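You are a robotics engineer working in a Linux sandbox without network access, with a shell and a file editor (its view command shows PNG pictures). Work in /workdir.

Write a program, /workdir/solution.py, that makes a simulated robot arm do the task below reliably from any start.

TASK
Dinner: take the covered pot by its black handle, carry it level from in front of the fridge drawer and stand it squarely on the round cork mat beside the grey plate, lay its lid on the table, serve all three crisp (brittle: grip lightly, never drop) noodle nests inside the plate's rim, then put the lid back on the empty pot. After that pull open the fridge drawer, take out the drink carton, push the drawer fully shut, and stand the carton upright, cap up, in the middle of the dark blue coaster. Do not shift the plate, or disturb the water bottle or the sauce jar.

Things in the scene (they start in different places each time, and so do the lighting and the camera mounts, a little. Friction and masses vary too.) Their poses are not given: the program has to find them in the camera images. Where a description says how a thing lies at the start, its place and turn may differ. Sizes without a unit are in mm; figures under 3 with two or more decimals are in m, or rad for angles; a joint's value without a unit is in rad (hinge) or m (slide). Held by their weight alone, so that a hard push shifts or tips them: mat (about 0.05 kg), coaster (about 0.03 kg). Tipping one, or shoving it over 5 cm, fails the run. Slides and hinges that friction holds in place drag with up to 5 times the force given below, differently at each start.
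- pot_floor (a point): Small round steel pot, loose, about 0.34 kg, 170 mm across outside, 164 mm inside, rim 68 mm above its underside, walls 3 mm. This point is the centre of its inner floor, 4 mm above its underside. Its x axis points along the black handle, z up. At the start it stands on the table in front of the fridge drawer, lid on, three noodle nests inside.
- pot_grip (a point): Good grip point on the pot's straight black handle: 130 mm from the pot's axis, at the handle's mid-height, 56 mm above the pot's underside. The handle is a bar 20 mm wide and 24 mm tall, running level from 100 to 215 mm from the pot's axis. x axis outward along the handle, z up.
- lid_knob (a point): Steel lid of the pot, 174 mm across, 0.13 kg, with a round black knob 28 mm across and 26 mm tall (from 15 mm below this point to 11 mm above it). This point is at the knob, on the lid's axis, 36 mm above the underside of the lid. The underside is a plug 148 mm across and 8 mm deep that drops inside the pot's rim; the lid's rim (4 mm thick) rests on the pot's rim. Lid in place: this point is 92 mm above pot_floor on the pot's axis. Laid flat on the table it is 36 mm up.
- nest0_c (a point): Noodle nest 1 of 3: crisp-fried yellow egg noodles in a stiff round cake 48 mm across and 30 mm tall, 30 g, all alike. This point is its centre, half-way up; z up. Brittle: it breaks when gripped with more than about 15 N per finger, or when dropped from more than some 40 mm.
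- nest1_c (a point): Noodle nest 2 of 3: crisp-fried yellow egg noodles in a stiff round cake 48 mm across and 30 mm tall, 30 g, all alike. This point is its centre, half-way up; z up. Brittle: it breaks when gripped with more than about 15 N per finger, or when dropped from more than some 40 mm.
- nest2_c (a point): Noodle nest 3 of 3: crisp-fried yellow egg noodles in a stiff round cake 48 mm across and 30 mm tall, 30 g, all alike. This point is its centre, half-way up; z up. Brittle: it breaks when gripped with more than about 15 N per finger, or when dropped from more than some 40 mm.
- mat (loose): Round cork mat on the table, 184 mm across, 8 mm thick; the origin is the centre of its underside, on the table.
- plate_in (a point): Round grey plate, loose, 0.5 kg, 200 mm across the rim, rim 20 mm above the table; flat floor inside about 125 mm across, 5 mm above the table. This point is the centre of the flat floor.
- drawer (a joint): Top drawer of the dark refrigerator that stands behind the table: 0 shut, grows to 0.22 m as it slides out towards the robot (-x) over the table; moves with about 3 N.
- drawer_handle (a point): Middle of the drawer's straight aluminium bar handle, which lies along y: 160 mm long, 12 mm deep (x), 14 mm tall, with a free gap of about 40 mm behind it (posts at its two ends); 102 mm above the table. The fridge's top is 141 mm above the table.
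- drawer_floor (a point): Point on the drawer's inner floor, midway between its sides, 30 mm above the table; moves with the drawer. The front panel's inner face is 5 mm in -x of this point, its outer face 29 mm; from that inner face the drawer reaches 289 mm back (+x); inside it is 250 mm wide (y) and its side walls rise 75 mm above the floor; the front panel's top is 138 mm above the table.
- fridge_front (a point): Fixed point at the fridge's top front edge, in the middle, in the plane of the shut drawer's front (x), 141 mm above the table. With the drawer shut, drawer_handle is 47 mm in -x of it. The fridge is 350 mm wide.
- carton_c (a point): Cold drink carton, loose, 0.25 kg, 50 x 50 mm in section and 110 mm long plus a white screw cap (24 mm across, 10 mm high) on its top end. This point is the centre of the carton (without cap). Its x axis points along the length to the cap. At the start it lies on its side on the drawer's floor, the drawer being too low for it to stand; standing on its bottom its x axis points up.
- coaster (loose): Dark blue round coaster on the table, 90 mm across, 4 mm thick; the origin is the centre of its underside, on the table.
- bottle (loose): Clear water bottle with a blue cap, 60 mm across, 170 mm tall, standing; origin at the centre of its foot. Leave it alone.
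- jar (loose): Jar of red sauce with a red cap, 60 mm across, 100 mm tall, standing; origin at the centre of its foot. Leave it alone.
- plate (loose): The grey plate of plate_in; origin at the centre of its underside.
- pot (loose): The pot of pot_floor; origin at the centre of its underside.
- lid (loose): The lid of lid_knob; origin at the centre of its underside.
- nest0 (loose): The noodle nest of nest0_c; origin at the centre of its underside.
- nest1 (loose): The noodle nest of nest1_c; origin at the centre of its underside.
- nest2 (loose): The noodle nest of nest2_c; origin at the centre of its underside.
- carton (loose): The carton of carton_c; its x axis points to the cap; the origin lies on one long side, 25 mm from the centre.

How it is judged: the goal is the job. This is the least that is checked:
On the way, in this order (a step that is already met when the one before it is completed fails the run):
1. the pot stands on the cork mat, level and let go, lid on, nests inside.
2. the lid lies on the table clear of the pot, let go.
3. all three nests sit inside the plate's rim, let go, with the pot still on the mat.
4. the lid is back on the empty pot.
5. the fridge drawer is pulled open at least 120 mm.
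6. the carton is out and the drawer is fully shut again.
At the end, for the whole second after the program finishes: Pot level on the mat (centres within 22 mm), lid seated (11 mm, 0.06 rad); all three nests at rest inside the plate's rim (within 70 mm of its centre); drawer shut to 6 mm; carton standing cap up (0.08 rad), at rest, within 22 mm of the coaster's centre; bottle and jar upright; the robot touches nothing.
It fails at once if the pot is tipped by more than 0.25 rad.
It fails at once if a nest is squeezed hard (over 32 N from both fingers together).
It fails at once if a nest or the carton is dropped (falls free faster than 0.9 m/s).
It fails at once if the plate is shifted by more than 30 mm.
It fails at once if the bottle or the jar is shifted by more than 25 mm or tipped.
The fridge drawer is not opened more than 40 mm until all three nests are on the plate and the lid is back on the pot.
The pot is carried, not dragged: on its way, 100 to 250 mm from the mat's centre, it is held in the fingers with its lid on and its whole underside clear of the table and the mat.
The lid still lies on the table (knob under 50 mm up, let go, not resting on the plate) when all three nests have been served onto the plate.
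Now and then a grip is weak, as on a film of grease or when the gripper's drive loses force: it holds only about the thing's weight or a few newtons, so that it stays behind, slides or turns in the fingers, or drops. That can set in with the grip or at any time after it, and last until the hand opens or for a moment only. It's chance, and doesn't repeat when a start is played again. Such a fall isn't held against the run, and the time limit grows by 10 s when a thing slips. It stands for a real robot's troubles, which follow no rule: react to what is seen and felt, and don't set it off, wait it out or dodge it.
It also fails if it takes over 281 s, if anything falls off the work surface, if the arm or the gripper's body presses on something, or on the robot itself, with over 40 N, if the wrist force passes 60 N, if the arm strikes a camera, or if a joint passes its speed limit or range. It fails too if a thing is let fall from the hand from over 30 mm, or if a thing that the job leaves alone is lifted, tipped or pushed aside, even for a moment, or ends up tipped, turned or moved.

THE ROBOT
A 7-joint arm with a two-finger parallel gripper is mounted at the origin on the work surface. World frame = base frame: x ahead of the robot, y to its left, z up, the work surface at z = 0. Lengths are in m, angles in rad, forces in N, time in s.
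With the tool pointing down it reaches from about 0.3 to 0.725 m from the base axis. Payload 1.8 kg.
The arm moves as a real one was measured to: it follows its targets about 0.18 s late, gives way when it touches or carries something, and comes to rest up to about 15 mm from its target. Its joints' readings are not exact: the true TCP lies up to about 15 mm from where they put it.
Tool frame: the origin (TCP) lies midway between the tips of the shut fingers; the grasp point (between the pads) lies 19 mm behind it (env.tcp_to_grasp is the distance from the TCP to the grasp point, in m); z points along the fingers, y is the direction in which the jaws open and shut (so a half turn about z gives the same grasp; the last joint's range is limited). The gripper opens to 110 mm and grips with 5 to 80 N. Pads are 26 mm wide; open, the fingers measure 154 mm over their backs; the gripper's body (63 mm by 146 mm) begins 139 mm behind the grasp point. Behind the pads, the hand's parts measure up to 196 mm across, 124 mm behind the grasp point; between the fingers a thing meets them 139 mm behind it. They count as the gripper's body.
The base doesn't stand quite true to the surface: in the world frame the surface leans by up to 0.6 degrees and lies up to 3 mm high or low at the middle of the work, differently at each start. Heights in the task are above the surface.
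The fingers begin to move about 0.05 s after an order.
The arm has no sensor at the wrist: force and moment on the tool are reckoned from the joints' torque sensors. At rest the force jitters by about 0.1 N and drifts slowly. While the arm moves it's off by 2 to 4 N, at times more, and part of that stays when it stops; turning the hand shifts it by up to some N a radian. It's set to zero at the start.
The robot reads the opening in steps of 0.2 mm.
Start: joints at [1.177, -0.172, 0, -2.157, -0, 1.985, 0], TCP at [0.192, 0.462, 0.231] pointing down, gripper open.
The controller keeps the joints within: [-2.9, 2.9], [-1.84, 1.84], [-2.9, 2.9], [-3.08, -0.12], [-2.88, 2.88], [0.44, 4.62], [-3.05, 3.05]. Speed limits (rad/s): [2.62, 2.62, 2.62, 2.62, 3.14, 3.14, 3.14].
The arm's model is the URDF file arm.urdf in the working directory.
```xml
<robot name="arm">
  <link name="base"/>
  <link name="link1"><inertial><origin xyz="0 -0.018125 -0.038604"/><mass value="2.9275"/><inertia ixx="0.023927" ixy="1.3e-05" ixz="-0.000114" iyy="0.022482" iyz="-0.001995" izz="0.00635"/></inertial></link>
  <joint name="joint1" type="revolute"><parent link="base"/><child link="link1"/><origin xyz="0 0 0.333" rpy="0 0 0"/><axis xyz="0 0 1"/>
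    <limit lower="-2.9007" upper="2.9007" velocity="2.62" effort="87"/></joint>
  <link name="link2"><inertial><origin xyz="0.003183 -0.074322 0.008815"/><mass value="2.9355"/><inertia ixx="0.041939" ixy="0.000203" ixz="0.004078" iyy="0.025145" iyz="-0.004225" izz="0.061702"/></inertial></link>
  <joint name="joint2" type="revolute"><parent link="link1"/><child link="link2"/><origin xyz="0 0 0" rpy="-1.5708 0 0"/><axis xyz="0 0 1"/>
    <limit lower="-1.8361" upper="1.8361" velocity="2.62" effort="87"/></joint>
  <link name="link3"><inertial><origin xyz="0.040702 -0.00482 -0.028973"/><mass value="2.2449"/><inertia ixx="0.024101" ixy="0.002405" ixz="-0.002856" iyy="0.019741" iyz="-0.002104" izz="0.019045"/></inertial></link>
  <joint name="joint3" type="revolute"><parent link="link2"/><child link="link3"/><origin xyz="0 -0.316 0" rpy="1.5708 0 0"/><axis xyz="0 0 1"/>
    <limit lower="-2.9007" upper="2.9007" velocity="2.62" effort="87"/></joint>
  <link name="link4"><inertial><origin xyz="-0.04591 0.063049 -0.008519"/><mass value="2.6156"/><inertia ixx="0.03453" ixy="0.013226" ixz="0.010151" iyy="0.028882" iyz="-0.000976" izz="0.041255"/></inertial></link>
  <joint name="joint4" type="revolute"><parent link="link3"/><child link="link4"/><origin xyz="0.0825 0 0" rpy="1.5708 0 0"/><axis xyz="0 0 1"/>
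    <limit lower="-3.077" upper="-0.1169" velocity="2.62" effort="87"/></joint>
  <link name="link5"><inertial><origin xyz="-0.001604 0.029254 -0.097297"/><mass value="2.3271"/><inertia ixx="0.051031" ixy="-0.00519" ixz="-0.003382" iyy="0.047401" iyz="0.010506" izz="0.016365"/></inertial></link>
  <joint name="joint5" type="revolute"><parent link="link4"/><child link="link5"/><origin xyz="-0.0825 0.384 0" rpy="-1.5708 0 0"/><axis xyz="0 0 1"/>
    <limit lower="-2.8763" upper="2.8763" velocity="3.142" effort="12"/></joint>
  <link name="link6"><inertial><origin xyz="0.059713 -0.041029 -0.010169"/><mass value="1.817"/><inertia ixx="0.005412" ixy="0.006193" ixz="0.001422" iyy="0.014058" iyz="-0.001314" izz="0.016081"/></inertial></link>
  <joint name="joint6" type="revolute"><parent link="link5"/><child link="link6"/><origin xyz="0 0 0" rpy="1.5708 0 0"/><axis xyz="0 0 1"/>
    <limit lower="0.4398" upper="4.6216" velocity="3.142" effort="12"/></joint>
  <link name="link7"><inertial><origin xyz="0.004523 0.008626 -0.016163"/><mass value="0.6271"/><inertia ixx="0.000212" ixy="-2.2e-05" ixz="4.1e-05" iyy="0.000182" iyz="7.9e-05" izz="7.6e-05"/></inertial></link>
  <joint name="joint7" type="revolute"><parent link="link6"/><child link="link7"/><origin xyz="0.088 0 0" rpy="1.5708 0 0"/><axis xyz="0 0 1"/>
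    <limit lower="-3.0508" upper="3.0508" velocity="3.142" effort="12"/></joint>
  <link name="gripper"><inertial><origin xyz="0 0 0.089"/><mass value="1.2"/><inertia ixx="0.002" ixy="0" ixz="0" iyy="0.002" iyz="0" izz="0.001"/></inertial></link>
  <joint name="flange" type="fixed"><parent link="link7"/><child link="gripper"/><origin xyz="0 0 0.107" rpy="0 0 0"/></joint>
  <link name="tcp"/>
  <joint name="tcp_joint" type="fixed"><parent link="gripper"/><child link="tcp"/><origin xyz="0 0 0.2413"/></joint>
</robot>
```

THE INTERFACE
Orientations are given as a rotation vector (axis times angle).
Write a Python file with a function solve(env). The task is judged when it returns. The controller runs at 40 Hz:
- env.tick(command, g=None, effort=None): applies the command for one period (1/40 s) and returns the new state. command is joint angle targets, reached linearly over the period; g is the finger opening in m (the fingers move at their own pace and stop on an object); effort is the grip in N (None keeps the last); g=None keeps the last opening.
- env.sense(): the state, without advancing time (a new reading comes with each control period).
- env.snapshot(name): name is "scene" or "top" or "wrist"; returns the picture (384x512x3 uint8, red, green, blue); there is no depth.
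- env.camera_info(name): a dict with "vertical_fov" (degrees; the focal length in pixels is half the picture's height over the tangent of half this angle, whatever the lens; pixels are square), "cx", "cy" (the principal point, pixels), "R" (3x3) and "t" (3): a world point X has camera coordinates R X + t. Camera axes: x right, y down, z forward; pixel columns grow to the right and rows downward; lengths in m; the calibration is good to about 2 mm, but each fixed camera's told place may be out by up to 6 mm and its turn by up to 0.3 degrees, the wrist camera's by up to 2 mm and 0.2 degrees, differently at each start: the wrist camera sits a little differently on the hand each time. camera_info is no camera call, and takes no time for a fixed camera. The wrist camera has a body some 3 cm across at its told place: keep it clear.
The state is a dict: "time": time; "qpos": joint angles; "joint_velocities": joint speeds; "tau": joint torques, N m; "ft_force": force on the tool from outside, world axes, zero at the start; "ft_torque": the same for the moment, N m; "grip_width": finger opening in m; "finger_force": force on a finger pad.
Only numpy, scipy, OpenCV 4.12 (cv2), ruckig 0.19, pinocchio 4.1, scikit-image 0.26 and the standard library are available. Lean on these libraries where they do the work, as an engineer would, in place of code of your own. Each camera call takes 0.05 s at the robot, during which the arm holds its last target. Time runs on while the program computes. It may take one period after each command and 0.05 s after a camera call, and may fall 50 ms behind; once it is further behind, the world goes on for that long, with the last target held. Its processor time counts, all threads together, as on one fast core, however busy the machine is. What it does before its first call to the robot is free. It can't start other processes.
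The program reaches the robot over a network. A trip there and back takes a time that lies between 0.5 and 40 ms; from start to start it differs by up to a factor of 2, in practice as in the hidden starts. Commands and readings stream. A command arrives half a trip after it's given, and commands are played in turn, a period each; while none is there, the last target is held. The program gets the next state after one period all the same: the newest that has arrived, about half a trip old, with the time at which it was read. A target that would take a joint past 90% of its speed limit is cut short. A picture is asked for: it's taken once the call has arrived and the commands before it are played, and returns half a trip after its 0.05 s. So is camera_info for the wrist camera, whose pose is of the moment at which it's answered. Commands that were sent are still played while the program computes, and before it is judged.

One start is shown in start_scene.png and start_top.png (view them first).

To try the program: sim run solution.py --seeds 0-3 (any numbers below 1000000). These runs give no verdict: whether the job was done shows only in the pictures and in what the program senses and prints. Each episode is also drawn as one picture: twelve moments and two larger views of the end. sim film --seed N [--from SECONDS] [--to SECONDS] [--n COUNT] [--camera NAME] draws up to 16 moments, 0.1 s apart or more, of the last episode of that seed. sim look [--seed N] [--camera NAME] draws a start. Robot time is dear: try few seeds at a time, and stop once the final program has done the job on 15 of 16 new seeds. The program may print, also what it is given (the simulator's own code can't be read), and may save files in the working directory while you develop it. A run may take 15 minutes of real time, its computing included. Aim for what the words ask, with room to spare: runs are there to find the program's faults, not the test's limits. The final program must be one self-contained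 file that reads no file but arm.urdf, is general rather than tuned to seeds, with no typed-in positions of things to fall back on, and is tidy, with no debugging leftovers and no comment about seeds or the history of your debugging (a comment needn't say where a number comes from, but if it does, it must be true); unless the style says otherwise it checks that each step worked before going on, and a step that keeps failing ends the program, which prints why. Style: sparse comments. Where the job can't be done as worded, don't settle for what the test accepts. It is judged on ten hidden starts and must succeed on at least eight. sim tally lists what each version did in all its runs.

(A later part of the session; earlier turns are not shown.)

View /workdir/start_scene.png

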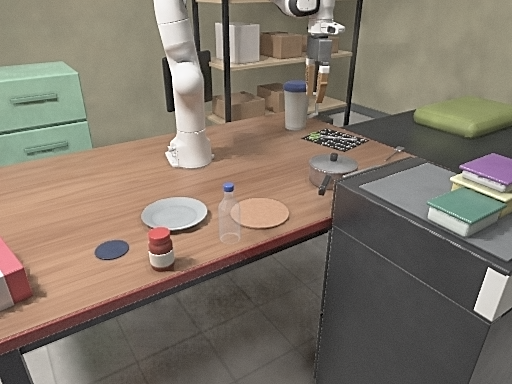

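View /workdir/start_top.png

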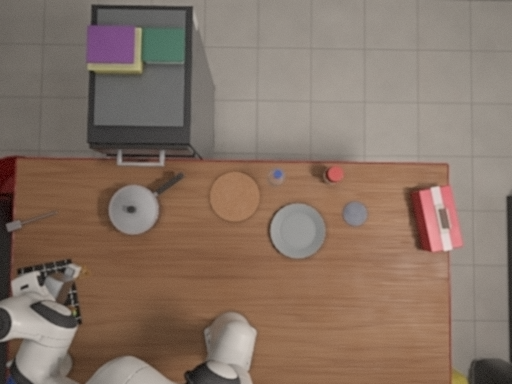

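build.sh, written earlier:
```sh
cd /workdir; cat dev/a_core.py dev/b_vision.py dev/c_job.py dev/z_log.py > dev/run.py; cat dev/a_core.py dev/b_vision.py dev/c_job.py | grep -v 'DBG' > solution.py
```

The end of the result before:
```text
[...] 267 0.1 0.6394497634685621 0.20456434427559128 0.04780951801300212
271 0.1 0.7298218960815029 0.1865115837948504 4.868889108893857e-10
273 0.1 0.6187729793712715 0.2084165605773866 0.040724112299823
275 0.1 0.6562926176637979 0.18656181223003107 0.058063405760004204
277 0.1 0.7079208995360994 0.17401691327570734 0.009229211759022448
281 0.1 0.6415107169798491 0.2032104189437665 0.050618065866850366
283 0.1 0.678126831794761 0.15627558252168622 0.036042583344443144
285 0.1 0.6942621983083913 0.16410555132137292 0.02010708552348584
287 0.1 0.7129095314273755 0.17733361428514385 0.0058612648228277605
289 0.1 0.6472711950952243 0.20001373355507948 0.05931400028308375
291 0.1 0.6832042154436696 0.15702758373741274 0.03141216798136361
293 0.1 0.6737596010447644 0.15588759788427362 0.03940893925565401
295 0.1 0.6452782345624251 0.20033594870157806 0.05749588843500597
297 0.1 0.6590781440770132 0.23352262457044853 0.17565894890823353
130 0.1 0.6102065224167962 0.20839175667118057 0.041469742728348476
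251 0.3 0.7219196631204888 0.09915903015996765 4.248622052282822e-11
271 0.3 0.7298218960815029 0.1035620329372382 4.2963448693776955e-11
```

```bash
cd /workdir && PYTHONPATH=dev python3 - <<'E'
from ed import Ed
e=Ed('a_core')
e.cut("    def straighten(self","    def probe(self,",'''    def straighten(self):
        """Raise a far-leaning hand and bring it upright in joint space; on a straight line the wrist may flip over."""
        yaw = bearing(self.hand)
        hand, upright = pose(0.55 * unit(yaw) + 0.3 * UP, yaw), np.array([yaw, 0, 0, -1.8, 0, 1.8, 0])
        for _ in range(3):
            upright = self.joints(hand, upright)
        for goal, speed in ((self.refs[-1] - [0, 0.25, 0, 0, 0, 0, 0], 0.5), (upright, 1.2)):
            start = self.refs[-1]
            for share in self.timing(np.abs(goal - start).max(), speed, 2 * speed):
                self.step(hand, start + share * (goal - start))

''')
e.save()
e=Ed('c_job'); e.rep("straighten(0.24)","straighten()"); e.save()
E
sh dev/build.sh; awk 'length>120' solution.py
sed -i 's/-J\[...,2\].min(),span(J\[:,0\],J\[0,0\]).max(),/J[0,:,2].min()-J[...,2].min(),-J[span(J[:,0],J[0,0])>.04][...,2].min(),T[T[:,-1]==4][:,0].max(),/' dev/t24.py; python3 dev/t24.py | head -13
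```

```text
0 [ 0.     0.     0.     0.    -0.269  0.     3.375]
0.1 [ 0.     0.     0.     0.065 -0.097  0.     4.1  ]
0.3 [ 0.     0.     0.     0.01  -0.152  0.036  3.675]
0.6 [ 0.     0.     0.     0.    -0.265  0.     3.775]
0.9 [ 0.     0.     0.     0.    -0.265  0.     4.075]
-0.3 [ 0.     0.     0.     0.031 -0.13   0.019  3.825]
-0.9 [ 0.     0.     0.     0.046 -0.123  0.014  4.375]
264 1 0.7 [[0.025, 0.311], [0.0, 0.0], [0.0, 0.0]] [ 0.5  0.   0.  -2.  -0.   2.1  2.6] 0.10804770287534413
264 -1 0.7 [[0.002, 0.179], [0.0, 0.0], [0.0, 0.0]] [ 0.6  0.1  0.  -2.  -0.   2.  -1.5] 0.10804770286138453
272 1 0.7 [[0.05, 0.264], [0.0, 0.0], [0.0, 0.0]] [ 0.7  0.1 -0.  -1.9  0.   2.   2.8] 0.07471244484532424
272 -1 0.7 [[0.005, 0.241], [0.0, 0.0], [0.0, 0.0]] [ 0.6  0.  -0.  -2.   0.   2.1 -1.6] 0.10804770286138465
210 1 0.4 [[0.0, 0.0], [0.0, 0.0], [0.007, 0.297]] [ 0.7  0.1  0.  -1.9 -0.   2.  -1.3] 
210 -1 0.4 [[0.001, 0.086], [0.0, 0.0], [0.011, 0.375]] [ 0.5  0.   0.1 -2.  -0.   2.1  2.6]
```

```bash
cd /workdir && PYTHONPATH=dev python3 - <<'E'
from ed import Ed
e=Ed('a_core')
e.cut("        for goal, speed in ((self.refs","            start = self.refs[-1]\n","""        for lift in np.arange(0.15, 0.8, 0.05):
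            lifted = self.refs[-1] - [0, lift, 0, 0, 0, 0, 0]
            if min(self.frame(q)[0][2] for q in np.linspace(lifted, upright, 15)) > 0.23:
                break
        for goal, speed in ((lifted, 0.5), (upright, 1.2)):
""")
e.save()
E
sh dev/build.sh; awk 'length>120' solution.py
sed -i 's/T\[T\[:,-1\]==4\]\[:,0\].max(),/T[T[:,-1]==4][:,0].max(),J[:,0,2].max(),/' dev/t24.py; python3 dev/t24.py | head -13; grep -n -A16 "def straighten" solution.py
```

```text
0 [ 0.     0.     0.     0.    -0.233  0.     0.3    3.175]
0.1 [ 0.     0.     0.     0.111 -0.051  0.     0.852  5.1  ]
0.3 [ 0.     0.     0.     0.01  -0.151  0.036  0.558  4.35 ]
0.6 [ 0.     0.     0.     0.    -0.224  0.     0.452  3.575]
0.9 [ 0.     0.     0.     0.    -0.224  0.     0.54   3.875]
-0.3 [ 0.     0.     0.     0.056 -0.106  0.019  0.707  4.825]
-0.9 [ 0.     0.     0.     0.112 -0.058  0.014  0.748  5.375]
264 1 0.7 [[0.025, 0.311], [0.0, 0.0], [0.0, 0.0]] [ 0.5  0.   0.  -2.  -0.   2.1  2.6] 0.10804770287534413
264 -1 0.7 [[0.002, 0.179], [0.0, 0.0], [0.0, 0.0]] [ 0.6  0.1  0.  -2.  -0.   2.  -1.5] 0.10804770286138453
272 1 0.7 [[0.05, 0.264], [0.0, 0.0], [0.0, 0.0]] [ 0.7  0.1 -0.  -1.9  0.   2.   2.8] 0.06240452717872279
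272 -1 0.7 [[0.005, 0.241], [0.0, 0.0], [0.0, 0.0]] [ 0.6  0.  -0.  -2.   0.   2.1 -1.6] 0.10804770286138465
210 1 0.4 [[0.0, 0.0], [0.0, 0.0], [0.007, 0.297]] [ 0.7  0.1  0.  -1.9 -0.   2.  -1.3] 
210 -1 0.4 [[0.001, 0.086], [0.0, 0.0], [0.011, 0.375]] [ 0.5  0.   0.1 -2.  -0.   2.1  2.6] 
230:    def straighten(self):
231-        """Raise a far-leaning hand and bring it upright in joint space; on a straight line the wrist may flip over."""
232-        yaw = bearing(self.hand)
233-        hand, upright = pose(0.55 * unit(yaw) + 0.3 * UP, yaw), np.array([yaw, 0, 0, -1.8, 0, 1.8, 0])
234-        for _ in range(3):
235-            upright = self.joints(hand, upright)
236-        for lift in np.arange(0.15, 0.8, 0.05):
237-            lifted = self.refs[-1] - [0, lift, 0, 0, 0, 0, 0]
238-            if min(self.frame(q)[0][2] for q in np.linspace(lifted, upright, 15)) > 0.23:
239-                break
240-        for goal, speed in ((lifted, 0.5), (upright, 1.2)):
241-            start = self.refs[-1]
242-            for share in self.timing(np.abs(goal - start).max(), speed, 2 * speed):
243-                self.step(hand, start + share * (goal - start))
244-
245-    def probe(self, goal, force, speed, rest=None):
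246-        """Move straight to the goal, or until something pushes back. Returns whether it did."""
```

```bash
cd /workdir && cat > dev/t25.py <<'E'
exec(open('dev/t21.py').read().split("if __name__")[0])
keys=list(O)[::2]+[130]
for turn in (.1,.3,-.9):
  n=0
  for s in keys:
    T,_=play(O[s],0,turn); J=np.array(K.js)
    if J[0,:,2].min()-J[...,2].min()>.003:
        n+=1; print(s,turn,span(O[s]['coaster']).round(3),J[...,2].min().round(3),T[T[:,-1]==4][-1,2:9].round(2),T[T[:,-1]==3][-1,2:9].round(2),T[T[:,-1]==2][-1,2:9].round(2))
        if n==1: print(J[::12,0].round(2).T)
E
python3 dev/t25.py
```

```text
299 0.1 0.641 0.051 [ 1.29 -1.34 -1.38 -2.29  1.16  4.33 -1.97] [ 1.32 -1.21 -1.74 -2.41  0.83  4.12 -1.61] [-0.98  0.02  0.02 -3.02  0.    3.82 -0.  ]
[[ 0.53  0.53  0.53  0.54  0.55  0.56  0.56  0.56  0.56  0.57  0.51  0.43  0.43  0.51  0.57  0.53  0.46]
 [-0.37 -0.36 -0.34 -0.32 -0.28 -0.27 -0.27 -0.27 -0.27 -0.38 -0.55 -0.54 -0.41 -0.29 -0.26 -0.28 -0.3 ]
 [ 0.16  0.16  0.14  0.11  0.09  0.09  0.09  0.09  0.09  0.19  0.46  0.72  0.85  0.8   0.63  0.43  0.32]]
299 0.3 0.641 0.151 [ 0.93 -0.3  -1.49 -2.42  1.3   3.23 -1.64] [ 1.25 -0.88 -1.85 -2.48  0.72  3.69 -1.49] [-0.98  0.02  0.02 -3.02  0.    3.82 -0.  ]
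[[ 0.52  0.52  0.53  0.55  0.56  0.57  0.58  0.59  0.59  0.59  0.57  0.56  0.55  0.48  0.45]
 [-0.36 -0.36 -0.35 -0.33 -0.31 -0.29 -0.28 -0.27 -0.28 -0.33 -0.34 -0.28 -0.26 -0.28 -0.3 ]
 [ 0.16  0.16  0.17  0.17  0.18  0.2   0.21  0.22  0.23  0.34  0.52  0.55  0.45  0.34  0.3 ]]
257 -0.9 0.582 0.058 [-2.47 -0.69  2.08 -1.8   2.86  3.87 -1.69] [-2.56 -0.88  2.24 -1.83  2.86  3.69 -1.5 ] [-0.91  0.02  0.02 -3.02  0.    3.82 -0.  ]
[[ 0.52  0.52  0.5   0.48  0.46  0.43  0.4   0.39  0.4   0.5   0.68  0.76  0.76  0.72  0.68  0.64  0.55  0.47]
 [-0.33 -0.34 -0.35 -0.37 -0.39 -0.41 -0.43 -0.44 -0.44 -0.42 -0.33 -0.2  -0.11 -0.09 -0.13 -0.19 -0.24 -0.27]
 [ 0.17  0.17  0.15  0.12  0.1   0.09  0.08  0.08  0.08  0.16  0.37  0.57  0.7   0.75  0.7   0.57  0.4   0.31]]
```

```bash
cd /workdir && PYTHONPATH=dev python3 - <<'E'
from ed import Ed
e=Ed('a_core')
e.cut("        for lift in np.arange(0.15","            start = self.refs[-1]\n","""        for goal, speed in ((self.refs[-1] - [0, 0.2, 0, 0, 0, 0, 0], 0.5), (upright, 1.2)):
""")
e.rep("OPEN = 0.108\n","OPEN = 0.108\nFAR_LEAN = 0.45\n")
e.save()
e=Ed('c_job')
e.rep("self.arm.hand[4] > 0.45","self.arm.hand[4] > FAR_LEAN")
e.rep("""        for rise, bow in product(np.arange(0, 0.3, 0.02), (0, 0.06, 0.12)):""","""        bows = (0,) if goal[4] > FAR_LEAN else (0, 0.06, 0.12)
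        for rise, bow in product(np.arange(0, 0.3, 0.02), bows):""")
e.rep("pose(0.52 * unit(outwards)","pose(0.55 * unit(outwards)")
e.save()
E
sh dev/build.sh; awk 'length>120' solution.py
sed -i 's/\.52\*unit/.55*unit/' dev/t21.py dev/t24.py
sed -i 's/d.travel(raised(down,.04),speed=.22); a.wait(.5); a.move(down/d.travel(raised(down,.04),in_hand(aim+.055*UP+CARTON_CORNERS[:,::-1],down),speed=.22); a.wait(.5); a.move(down/' dev/t21.py
cat > dev/t26.py <<'E'
exec(open('dev/t21.py').read().split("if __name__")[0])
print('turn: flipped, err after, dip, -lowest away, carry pos/rot err, letgo pos/rot err, q3, q5, -q4, top')
for turn in (None,0,.1,.3,.6,-.3,-.6):
    r=[];keys=list(O) if turn is None else list(O)[::3]
    for s in keys:
        T,t=play(O[s],0,turn); g=lambda *k:T[np.isin(T[:,-1],k)]; J=np.array(K.js)
        r.append([abs(T[-1,6])>1,g(5,6,7)[:,0].max(),J[0,:,2].min()-J[...,2].min(),-J[span(J[:,0],J[0,0])>.06][...,2].min(),*g(2,3)[:,:2].max(0),*g(4)[:,:2].max(0),abs(T[:,4]).max(),abs(T[:,6]).max(),-T[:,5].min(),J[:,0,2].max()])
    r=np.array(r); print(turn,r.max(0).round(3),[keys[i] for i in np.flatnonzero((r[:,4]>.015)|(r[:,6]>.01)|(r[:,2]>.002))])
E
python3 dev/t26.py;  python3 dev/t24.py | tail -11
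```

```text
turn: flipped, err after, dip, -lowest away, carry pos/rot err, letgo pos/rot err, q3, q5, -q4, top
264 1 0.7 [[0.025, 0.311], [0.0, 0.0], [0.0, 0.0]] [ 0.5  0.   0.  -2.  -0.   2.1  2.6] 0.10804770287534413
264 -1 0.7 [[0.002, 0.179], [0.0, 0.0], [0.0, 0.0]] [ 0.6  0.1  0.  -2.  -0.   2.  -1.5] 0.10804770286138453
272 1 0.7 [[0.05, 0.264], [0.0, 0.0], [0.0, 0.0]] [ 0.7  0.1 -0.  -1.9  0.   2.   2.8] 0.08014734775818991
272 -1 0.7 [[0.005, 0.241], [0.0, 0.0], [0.0, 0.0]] [ 0.6  0.  -0.  -2.   0.   2.1 -1.6] 0.10804770286138465
210 1 0.4 [[0.0, 0.0], [0.0, 0.0], [0.007, 0.297]] [ 0.7  0.1  0.  -1.9 -0.   2.  -1.3] 
210 -1 0.4 [[0.001, 0.086], [0.0, 0.0], [0.011, 0.375]] [ 0.5  0.   0.1 -2.  -0.   2.1  2.6] 
back 0 0.0 [0. 0. 0.]
back 0.2 0.0 [0.    0.032 0.198]
back 0.5 0.0 [0.    0.011 0.094]
back 0.9 0.0 [0.    0.005 0.025]
back -0.5 0.0 [0.    0.006 0.056]
Traceback (most recent call last):
  File "/workdir/dev/t26.py", line 7, in <module>
    r.append([abs(T[-1,6])>1,g(5,6,7)[:,0].max(),J[0,:,2].min()-J[...,2].min(),-J[span(J[:,0],J[0,0])>.06][...,2].min(),*g(2,3)[:,:2].max(0),*g(4)[:,:2].max(0),abs(T[:,4]).max(),abs(T[:,6]).max(),-T[:,5].min(),J[:,0,2].max()])
                                                                                ~~~~~~~~~~~~~~~~~~~~~~~~~~~~~~~~~~~~~^^
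ValueError: zero-size array to reduction operation minimum which has no identity
```

```bash
cd /workdir && PYTHONPATH=dev python3 - <<'E'
from ed import Ed
e=Ed('a_core')
e.cut("        for goal, speed in ((self.refs","            start = self.refs[-1]\n","""        lifted = self.refs[-1].copy()
        for _ in range(20):
            lifted[:4] += np.linalg.pinv(self.jacobian(lifted, self.tcp)[:3, :4]) @ (0.02 * UP)
            if min(self.frame(q)[0][2] for q in np.linspace(lifted, upright, 15)) > 0.23:
                break
        for goal, speed in ((lifted, 0.5), (upright, 1.2)):
""")
e.save()
E
sh dev/build.sh; awk 'length>120' solution.py
sed -i 's/\[\.\.\.,2\].min(),\*g/[...,2].min(initial=1),*g/' dev/t26.py
python3 dev/t26.py;  python3 dev/t24.py 2>&1| tail -11
```

```text
turn: flipped, err after, dip, -lowest away, carry pos/rot err, letgo pos/rot err, q3, q5, -q4, top
None [ 0.     0.     0.    -0.221  0.015  0.046  0.012  0.01   2.132  2.148  2.948  0.702] [265, 291]
0 [ 0.     0.     0.    -0.238  0.     0.     0.     0.     0.522  0.178  3.038  0.3  ] []
0.1 [ 0.     0.     0.    -0.218  0.     0.     0.     0.     0.522  0.854  3.011  0.3  ] []
0.3 [ 0.     0.     0.    -0.219  0.     0.     0.024  0.014  1.073  2.02   2.948  0.361] [3, 6, 27, 33, 45, 208, 211, 214, 217, 226, 232, 241, 250, 268, 271, 277]
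0.6 [ 0.     0.     0.    -0.233  0.007  0.037  0.     0.     0.522  2.108  2.948  0.415] []
-0.3 [ 0.     0.     0.    -0.225  0.003  0.     0.021  0.008  0.522  2.032  2.948  0.395] [6, 27, 45, 208, 211, 214, 217, 232, 241, 250, 271, 277]
-0.6 [ 0.     0.     0.    -0.227  0.029  0.05   0.     0.     0.522  2.091  2.945  0.441] [0, 18, 21, 39, 223, 244, 256]
Traceback (most recent call last):
  File "/workdir/dev/t24.py", line 7, in <module>
    r.append([abs(T[-1,6])>1,e[:,0].max(),e[:,1].max(),J[0,:,2].min()-J[...,2].min(),-J[span(J[:,0],J[0,0])>.04][...,2].min(),T[T[:,-1]==4][:,0].max(),J[:,0,2].max(),len(J)*DT])
                                                                                      ~~~~~~~~~~~~~~~~~~~~~~~~~~~~~~~~~~~~~^^
ValueError: zero-size array to reduction operation minimum which has no identity
```

```bash
cd /workdir && PYTHONPATH=dev python3 - <<'E'
from ed import Ed
e=Ed('c_job')
e.rep("self.let_go(0.076, 0.12)","self.let_go(0.076, 0.07 if down[4] > FAR_LEAN else 0.12)")
e.save()
E
sh dev/build.sh; sed -i 's/a.move(raised(down,.12),accel=.7)/a.move(raised(down,.07),accel=.7)/' dev/t21.py; sed -i 's/>.04\]\[\.\.\.,2\].min()/>.04][...,2].min(initial=1)/' dev/t24.py
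sed -i 's/|(r\[:,2\]>.002)/|(r[:,2]>.002)|(r[:,8]>1)/' dev/t26.py
python3 dev/t26.py;  python3 dev/t24.py 2>&1| tail -11
cat > dev/t25.py <<'E'
exec(open('dev/t21.py').read().split("if __name__")[0])
for s in O:
    T,t=play(O[s])
    if abs(T[:,4]).max()>1: print(s,t,O[s]['coaster'],O[s]['jar'],O[s]['bottle']); print(T[(T[:,-1]>=3)&(T[:,-1]<5)][::14].round(2))
E
python3 dev/t25.py
```

```text
turn: flipped, err after, dip, -lowest away, carry pos/rot err, letgo pos/rot err, q3, q5, -q4, top
None [ 0.     0.     0.    -0.217  0.015  0.046  0.     0.     2.132  2.093  2.948  0.654] [257, 265, 299]
0 [ 0.     0.     0.    -0.239  0.     0.     0.     0.     0.522  0.178  3.032  0.309] []
0.1 [ 0.     0.     0.    -0.223  0.     0.     0.     0.     0.522  0.592  3.011  0.3  ] []
0.3 [ 0.     0.     0.    -0.216  0.     0.     0.004  0.001  0.733  1.656  2.948  0.3  ] []
0.6 [ 0.     0.     0.    -0.225  0.007  0.037  0.     0.     0.522  2.019  2.948  0.392] []
-0.3 [ 0.     0.     0.    -0.218  0.003  0.     0.003  0.001  0.522  1.735  2.948  0.347] []
-0.6 [ 0.     0.     0.    -0.226  0.029  0.05   0.     0.     0.522  1.998  2.945  0.42 ] [0, 18, 21, 39, 223, 244, 256]
264 1 0.7 [[0.025, 0.311], [0.0, 0.0], [0.0, 0.0]] [ 0.5  0.   0.  -2.  -0.   2.1  2.6] 0.10804770287534413
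264 -1 0.7 [[0.002, 0.179], [0.0, 0.0], [0.0, 0.0]] [ 0.6  0.1  0.  -2.  -0.   2.  -1.5] 0.10804770286138453
272 1 0.7 [[0.05, 0.264], [0.0, 0.0], [0.0, 0.0]] [ 0.7  0.1 -0.  -1.9  0.   2.   2.8] 0.10804770286142755
272 -1 0.7 [[0.005, 0.241], [0.0, 0.0], [0.0, 0.0]] [ 0.6  0.  -0.  -2.   0.   2.1 -1.6] 0.10804770286138465
210 1 0.4 [[0.0, 0.0], [0.0, 0.0], [0.007, 0.297]] [ 0.7  0.1  0.  -1.9 -0.   2.  -1.3] 
210 -1 0.4 [[0.001, 0.086], [0.0, 0.0], [0.011, 0.375]] [ 0.5  0.   0.1 -2.  -0.   2.1  2.6] 
back 0 0.0 [0. 0. 0.]
back 0.2 0.0 [0.    0.032 0.198]
back 0.5 0.0 [0.    0.011 0.094]
back 0.9 0.0 [0.    0.005 0.025]
back -0.5 0.0 [0.    0.006 0.056]
257 0.30000000000000016 [ 0.484 -0.324  0.   ] [ 0.54 -0.44  0.  ] [ 0.52  -0.212  0.   ]
[[ 0.    0.   -0.91  0.07  0.02 -2.93  0.    3.78 -0.    0.01  3.  ]
 [ 0.    0.   -0.91 -0.08  0.02 -2.94 -0.    3.65  0.    0.9   3.  ]
 [ 0.    0.   -0.9  -0.33  0.   -2.94 -0.02  3.39  0.01  0.32  3.  ]
 [ 0.    0.   -0.67 -0.32 -0.23 -2.91 -0.14  3.37  0.    1.18  3.  ]
 [ 0.    0.   -0.21 -0.32 -0.68 -2.84 -0.33  3.35 -0.03  1.4   3.  ]
 [ 0.    0.    0.23 -0.37 -1.05 -2.77 -0.37  3.29 -0.16  1.02  3.  ]
 [ 0.    0.    0.43 -0.39 -1.21 -2.75 -0.3   3.3  -0.28  0.77  3.  ]
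 [ 0.    0.    0.99 -0.39 -1.77 -2.77 -0.15  3.52 -0.48  1.45  3.  ]
 [ 0.    0.    1.1  -0.47 -1.84 -2.76  0.04  3.57 -0.68  0.43  3.  ]
 [ 0.    0.    1.08 -0.51 -1.78 -2.76  0.18  3.58 -0.81  0.36  3.  ]
 [ 0.    0.    1.12 -0.58 -1.8  -2.74  0.29  3.61 -0.95  0.49  3.  ]
 [ 0.    0.    1.21 -0.73 -1.87 -2.71  0.39  3.71 -1.12  0.44  3.  ]
 [ 0.    0.    1.19 -0.8  -1.83 -2.7   0.5   3.73 -1.26  0.36  3.  ]
 [ 0.    0.    1.17 -0.86 -1.79 -2.68  0.59  3.76 -1.37  0.32  3.  ]
 [ 0.    0.    1.16 -0.93 -1.76 -2.67  0.67  3.79 -1.48  0.29  3.  ]
 [ 0.    0.    1.13 -0.94 -1.68 -2.66  0.78  3.79 -1.57  0.58  4.  ]
 [ 0.    0.    1.02 -0.81 -1.49 -2.64  1.02  3.68 -1.65  0.48  4.  ]]
299 0.20000000000000007 [ 0.504 -0.396  0.   ] [ 0.6   -0.356  0.   ] [ 0.548 -0.28   0.   ]
[[ 0.    0.   -0.98  0.07  0.02 -2.93  0.    3.78 -0.    0.01  3.  ]
 [ 0.    0.   -0.98 -0.08  0.01 -2.94 -0.    3.65  0.    0.9   3.  ]
 [ 0.    0.   -0.97 -0.33  0.   -2.94 -0.01  3.39  0.01  0.32  3.  ]
 [ 0.    0.   -0.8  -0.29 -0.16 -2.88 -0.1   3.38  0.02  0.93  3.  ]
 [ 0.    0.   -0.35 -0.2  -0.58 -2.76 -0.33  3.36  0.09  1.69  3.  ]
 [ 0.01  0.01  0.31 -0.2  -1.18 -2.65 -0.43  3.33  0.08  1.9   3.  ]
 [ 0.    0.    0.73 -0.23 -1.52 -2.59 -0.32  3.32 -0.07  0.86  3.  ]
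 [ 0.    0.    1.34 -0.31 -2.08 -2.6  -0.02  3.5  -0.37  1.5   3.  ]
 [ 0.    0.    1.4  -0.45 -2.08 -2.59  0.24  3.58 -0.67  0.6   3.  ]
 [ 0.    0.    1.34 -0.51 -1.98 -2.57  0.42  3.6  -0.86  0.5   3.  ]
 [ 0.    0.    1.32 -0.59 -1.92 -2.55  0.56  3.64 -1.03  0.53  3.  ]
 [ 0.    0.    1.35 -0.79 -1.93 -2.51  0.62  3.76 -1.22  0.51  3.  ]
 [ 0.    0.    1.32 -0.89 -1.87 -2.48  0.72  3.82 -1.38  0.43  3.  ]
 [ 0.    0.    1.29 -1.   -1.81 -2.45  0.8   3.88 -1.52  0.38  3.  ]
 [ 0.    0.    1.27 -1.1  -1.76 -2.43  0.85  3.94 -1.65  0.34  3.  ]
 [ 0.    0.    1.25 -1.19 -1.7  -2.41  0.91  4.01 -1.77  0.38  4.  ]
 [ 0.    0.    1.21 -1.2  -1.55 -2.37  1.09  4.05 -1.91  0.42  4.  ]]
```

```bash
cd /workdir && md5sum solution.py; sim run solution.py --seeds 130 2>&1; sim film --seed 130 --from 158 --n 16 --camera scene; sed 's/^        self.lid_off()$/        return/' dev/run.py > dev/exp.py; sim run dev/exp.py --seeds 272 2>&1 | grep -v -E "DBG (track|set down|contrast|held)"; cp $(ls -t pics/part_*_130.png | head -1) m0.png
```

View /workdir/m0.png

```text
96c4fbdc6c04cbffa666a6da8f43a0c9  solution.py
seed 130: ran (184.09 s, 1.71 s of it while the program computed)
  peaks (forces smoothed over 0.04 s; joint_speed as a share of its limit): {'wrist_N': 26.36, 'joint_speed': 0.59}
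  printed:
    12 s, stand the pot on the mat: the pot slipped in the fingers
    Done in 183 s. Off centre: pot 6 mm, lid 3 mm, farthest nest 36 mm, carton 8 mm. Drawer out 0 mm.
seed 130 drawn, picture: /workdir/pics/film_64_130.png
1 run
picture: /workdir/pics/part_4_130.png
seed 272: ran (43.38 s, 0.67 s of it while the program computed)
  peaks (forces smoothed over 0.04 s; joint_speed as a share of its limit): {'wrist_N': 10.29, 'joint_speed': 0.64}
  printed:
    LOG cbc6f3
    DBG bar [0.6009 0.2992 0.1035] 0.12240114
    DBG done find the mat and the drawer 3.2333
    DBG pot [0.5041 0.2744 0.0025] 0.9813232791299367 [ 0.4299 -0.0638  0.0015]
    DBG slant [0.5761 0.3821 0.0425 0.9813 0.7   ]
    DBG pot [0.4585 0.2757 0.0024] 0.9796496389625728 [ 0.4299 -0.0638  0.0015]
    DBG pot [ 0.4321 -0.0665  0.0113] 1.9365717330877015 [ 0.4299 -0.0638  0.0015]
    DBG done stand the pot on the mat 42.025
seed 272 drawn, picture: /workdir/pics/film_65_272.png
1 run
```

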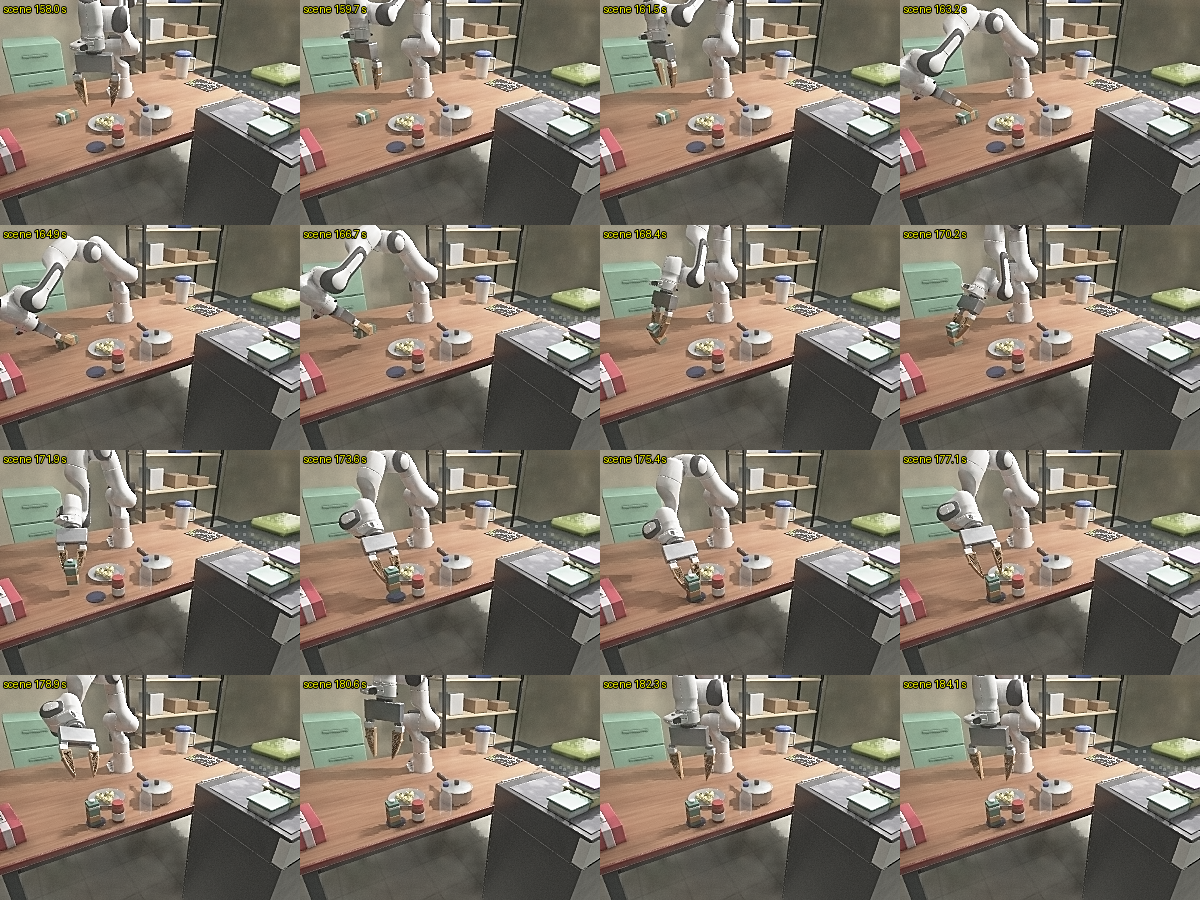

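```bash
cd /workdir && sim run solution.py --seeds 140-147 2>&1 | tee final6.txt | grep -v drawn
```

```text
seed 140: ran (171.33 s, 1.43 s of it while the program computed)
  peaks (forces smoothed over 0.04 s; joint_speed as a share of its limit): {'wrist_N': 24.36, 'joint_speed': 0.6}
  printed:
    Done in 170 s. Off centre: pot 6 mm, lid 2 mm, farthest nest 34 mm, carton 6 mm. Drawer out 0 mm.
seed 141: ran (176.87 s, 1.6 s of it while the program computed)
  peaks (forces smoothed over 0.04 s; joint_speed as a share of its limit): {'wrist_N': 24.79, 'joint_speed': 0.6}
  printed:
    Done in 176 s. Off centre: pot 7 mm, lid 3 mm, farthest nest 36 mm, carton 6 mm. Drawer out -1 mm.
seed 142: ran (170.31 s, 1.61 s of it while the program computed)
  peaks (forces smoothed over 0.04 s; joint_speed as a share of its limit): {'wrist_N': 25.59, 'joint_speed': 0.58}
  printed:
    Done in 169 s. Off centre: pot 5 mm, lid 2 mm, farthest nest 36 mm, carton 5 mm. Drawer out 0 mm.
seed 143: ran (198.97 s, 2.05 s of it while the program computed)
  peaks (forces smoothed over 0.04 s; joint_speed as a share of its limit): {'wrist_N': 24.83, 'joint_speed': 0.61}
  printed:
    65 s, serve the nests: the nest slipped out
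    77 s, serve the nests: the nest slipped out
    Done in 198 s. Off centre: pot 5 mm, lid 2 mm, farthest nest 34 mm, carton 5 mm. Drawer out -1 mm.
seed 144: ran (171.77 s, 1.38 s of it while the program computed)
  peaks (forces smoothed over 0.04 s; joint_speed as a share of its limit): {'wrist_N': 22.43, 'joint_speed': 0.59}
  printed:
    Done in 170 s. Off centre: pot 5 mm, lid 2 mm, farthest nest 36 mm, carton 6 mm. Drawer out 0 mm.
seed 145: ran (170.74 s, 1.59 s of it while the program computed)
  peaks (forces smoothed over 0.04 s; joint_speed as a share of its limit): {'wrist_N': 24.32, 'joint_speed': 0.55}
  printed:
    Done in 169 s. Off centre: pot 5 mm, lid 2 mm, farthest nest 36 mm, carton 5 mm. Drawer out 1 mm.
seed 146: ran (195.94 s, 2.17 s of it while the program computed)
  peaks (forces smoothed over 0.04 s; joint_speed as a share of its limit): {'wrist_N': 26.48, 'joint_speed': 0.56}
  printed:
    78 s, serve the nests: the nest slipped out
    90 s, serve the nests: the nest slipped out
    Done in 195 s. Off centre: pot 5 mm, lid 2 mm, farthest nest 36 mm, carton 6 mm. Drawer out -1 mm.
seed 147: ran (170.03 s, 1.55 s of it while the program computed)
  peaks (forces smoothed over 0.04 s; joint_speed as a share of its limit): {'wrist_N': 24.42, 'joint_speed': 0.59}
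  printed:
    Done in 169 s. Off centre: pot 5 mm, lid 2 mm, farthest nest 36 mm, carton 5 mm. Drawer out -1 mm.
8 run
```

```bash
cd /workdir && sim run solution.py --seeds 148-155 2>&1 | tee final7.txt | grep -v drawn; sim tally | tail -4
python3 - <<'E'
import cv2,glob,numpy as np
ims=[]
for s in range(140,156):
    im=cv2.imread(sorted(glob.glob(f'pics/film_*_{s}.png'))[-1]); a=np.hstack([im[675:1100,100:500],im[675:1100,690:1090]]); a=cv2.resize(a,None,fx=.6,fy=.6,interpolation=cv2.INTER_AREA)
    cv2.putText(a,str(s),(5,20),0,.7,(0,255,255),2); ims.append(a)
cv2.imwrite('m0.png',np.vstack([np.hstack(ims[i:i+4]) for i in range(0,16,4)]))
E
md5sum solution.py; grep -n -i -E "dbg|seed|debug|open\(" solution.py; grep -n "#" solution.py | grep -v -- "---"
```

View /workdir/m0.png

```text
seed 148: ran (173.89 s, 1.39 s of it while the program computed)
  peaks (forces smoothed over 0.04 s; joint_speed as a share of its limit): {'wrist_N': 23.59, 'joint_speed': 0.55}
  printed:
    Done in 173 s. Off centre: pot 2 mm, lid 2 mm, farthest nest 37 mm, carton 6 mm. Drawer out 0 mm.
seed 149: ran (187.93 s, 1.77 s of it while the program computed)
  peaks (forces smoothed over 0.04 s; joint_speed as a share of its limit): {'wrist_N': 20.57, 'joint_speed': 0.71}
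  printed:
    63 s, serve the nests: the nest slipped out
    Done in 187 s. Off centre: pot 1 mm, lid 3 mm, farthest nest 35 mm, carton 7 mm. Drawer out 0 mm.
seed 150: ran (196.5 s, 1.81 s of it while the program computed)
  peaks (forces smoothed over 0.04 s; joint_speed as a share of its limit): {'wrist_N': 23.88, 'joint_speed': 0.59}
  printed:
    80 s, serve the nests: the nest slipped out
    112 s, put the lid back: the lid slipped out
    Done in 195 s. Off centre: pot 5 mm, lid 3 mm, farthest nest 35 mm, carton 4 mm. Drawer out 0 mm.
seed 151: ran (175.08 s, 1.54 s of it while the program computed)
  peaks (forces smoothed over 0.04 s; joint_speed as a share of its limit): {'wrist_N': 21.69, 'joint_speed': 0.58}
  printed:
    93 s, put the lid back: the lid slipped out
    Done in 174 s. Off centre: pot 4 mm, lid 2 mm, farthest nest 37 mm, carton 4 mm. Drawer out -1 mm.
seed 152: ran (193.87 s, 1.68 s of it while the program computed)
  peaks (forces smoothed over 0.04 s; joint_speed as a share of its limit): {'wrist_N': 25.14, 'joint_speed': 0.58}
  printed:
    25 s, stand the pot on the mat: the pot slipped in the fingers
    Done in 193 s. Off centre: pot 0 mm, lid 2 mm, farthest nest 38 mm, carton 8 mm. Drawer out 0 mm.
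seed 153: ran (38.44 s, 0.69 s of it while the program computed)
  peaks (forces smoothed over 0.04 s; joint_speed as a share of its limit): {'wrist_N': 5.69, 'joint_speed': 0.51}
  printed:
    15 s, stand the pot on the mat: the pot slipped in the fingers
    36 s, stand the pot on the mat: the handle is not where it should be
    36 s, stand the pot on the mat: the handle is not where it should be
    37 s, stand the pot on the mat: the handle is not where it should be
    37 s, stand the pot on the mat: the handle is not where it should be
    Stopped: could not stand the pot on the mat: the handle is not where it should be
seed 154: ran (178.26 s, 1.66 s of it while the program computed)
  peaks (forces smoothed over 0.04 s; joint_speed as a share of its limit): {'wrist_N': 20.72, 'joint_speed': 0.55}
  printed:
    Done in 177 s. Off centre: pot 7 mm, lid 2 mm, farthest nest 37 mm, carton 7 mm. Drawer out -1 mm.
seed 155: ran (172.15 s, 1.72 s of it while the program computed)
  peaks (forces smoothed over 0.04 s; joint_speed as a share of its limit): {'wrist_N': 24.22, 'joint_speed': 0.57}
  printed:
    Done in 171 s. Off centre: pot 5 mm, lid 2 mm, farthest nest 36 mm, carton 5 mm. Drawer out -1 mm.
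8 run
version 20, dev/exp.py: 4 runs, on seeds 111,210,264,293; peak wrist force 7 N, highest fall 0 mm, largest shift of a thing to be left alone 0 mm
version 21, solution.py: 16 runs, on seeds 120-135; peak wrist force 26 N, highest fall 12 mm, largest shift of a thing to be left alone 0 mm
version 22, solution.py as it stands: 17 runs, on seeds 130,140-155; peak wrist force 26 N, highest fall 14 mm, largest shift of a thing to be left alone 0 mm
version 23, dev/exp.py: 1 runs, on seeds 272; peak wrist force 10 N, highest fall 0 mm, largest shift of a thing to be left alone 0 mm
96c4fbdc6c04cbffa666a6da8f43a0c9  solution.py
104:    # Estimated from recorded motions of this arm.
607:    # The orange band lies near the bottom end.
921:        # Short legs near the mat: a pot that had slipped unnoticed would shove it.
938:        # The finger tips may pass under the bar, and closer to the lid's rim than to anything else.
1200:        # A nest that scraped up the wall would tip the pot.
```

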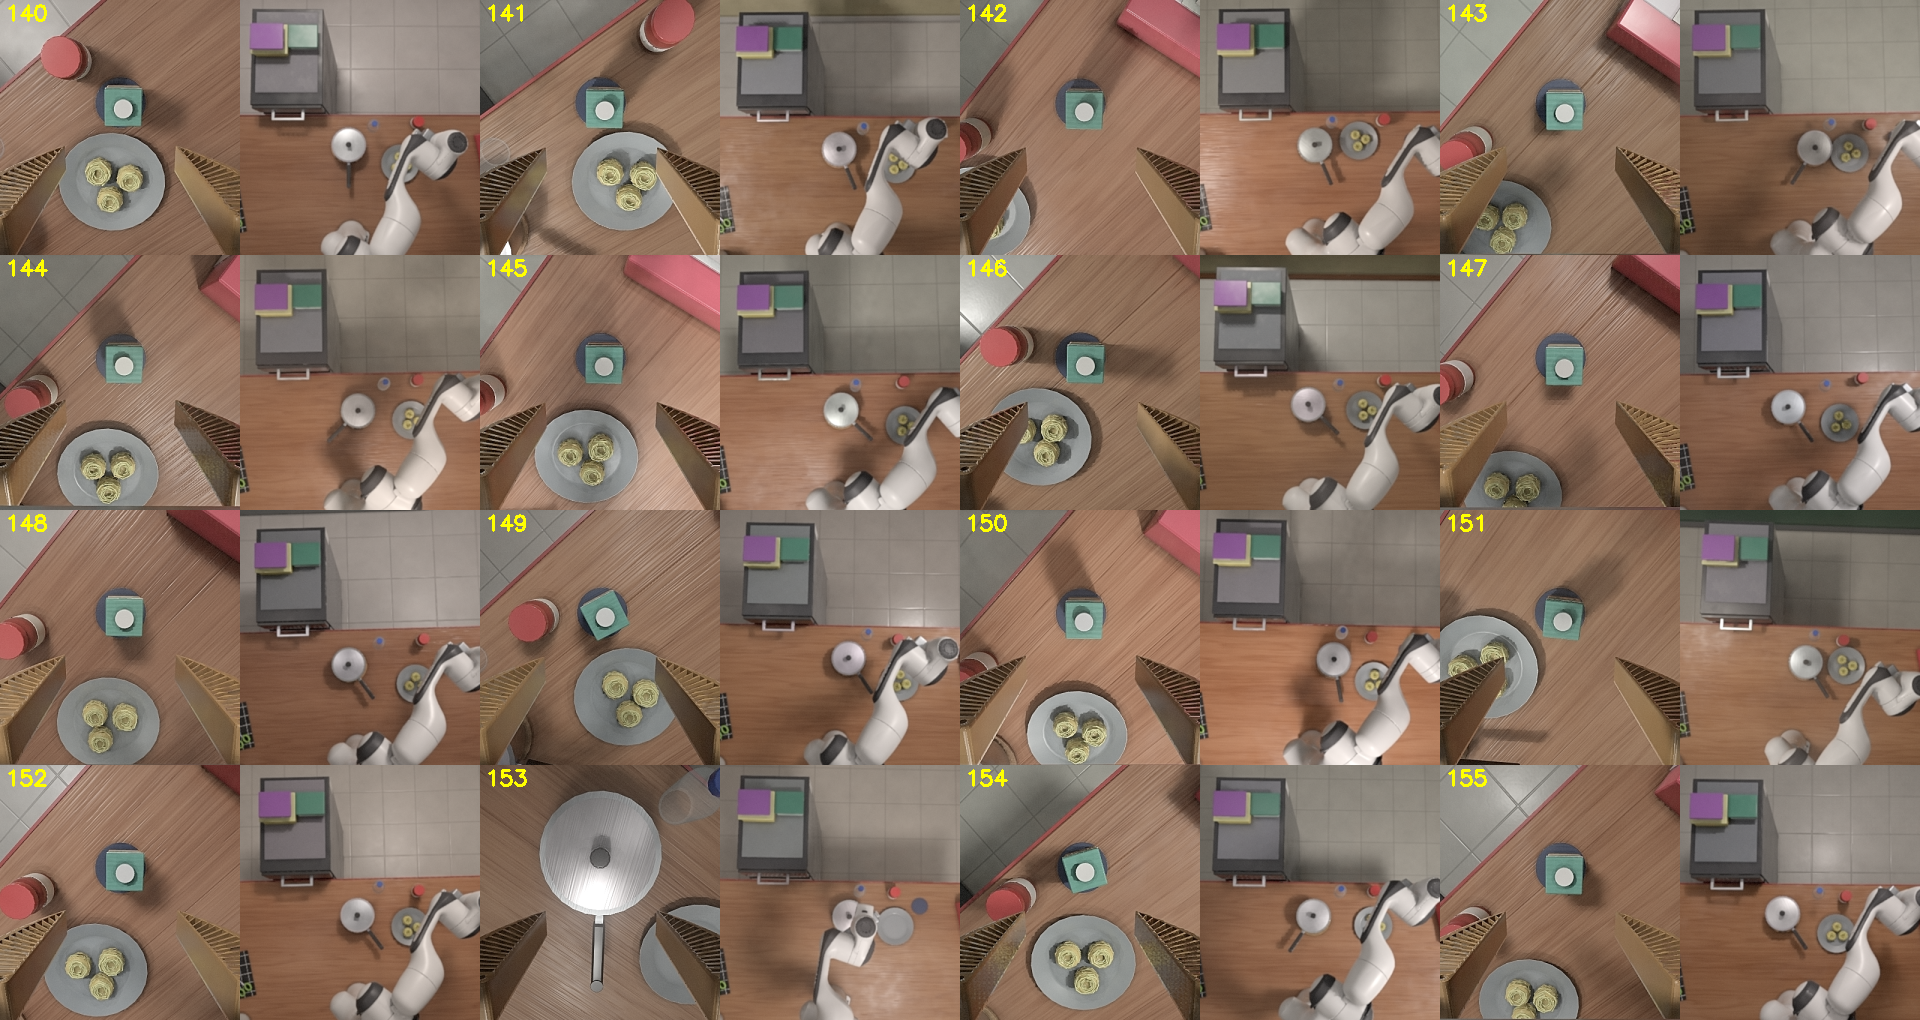

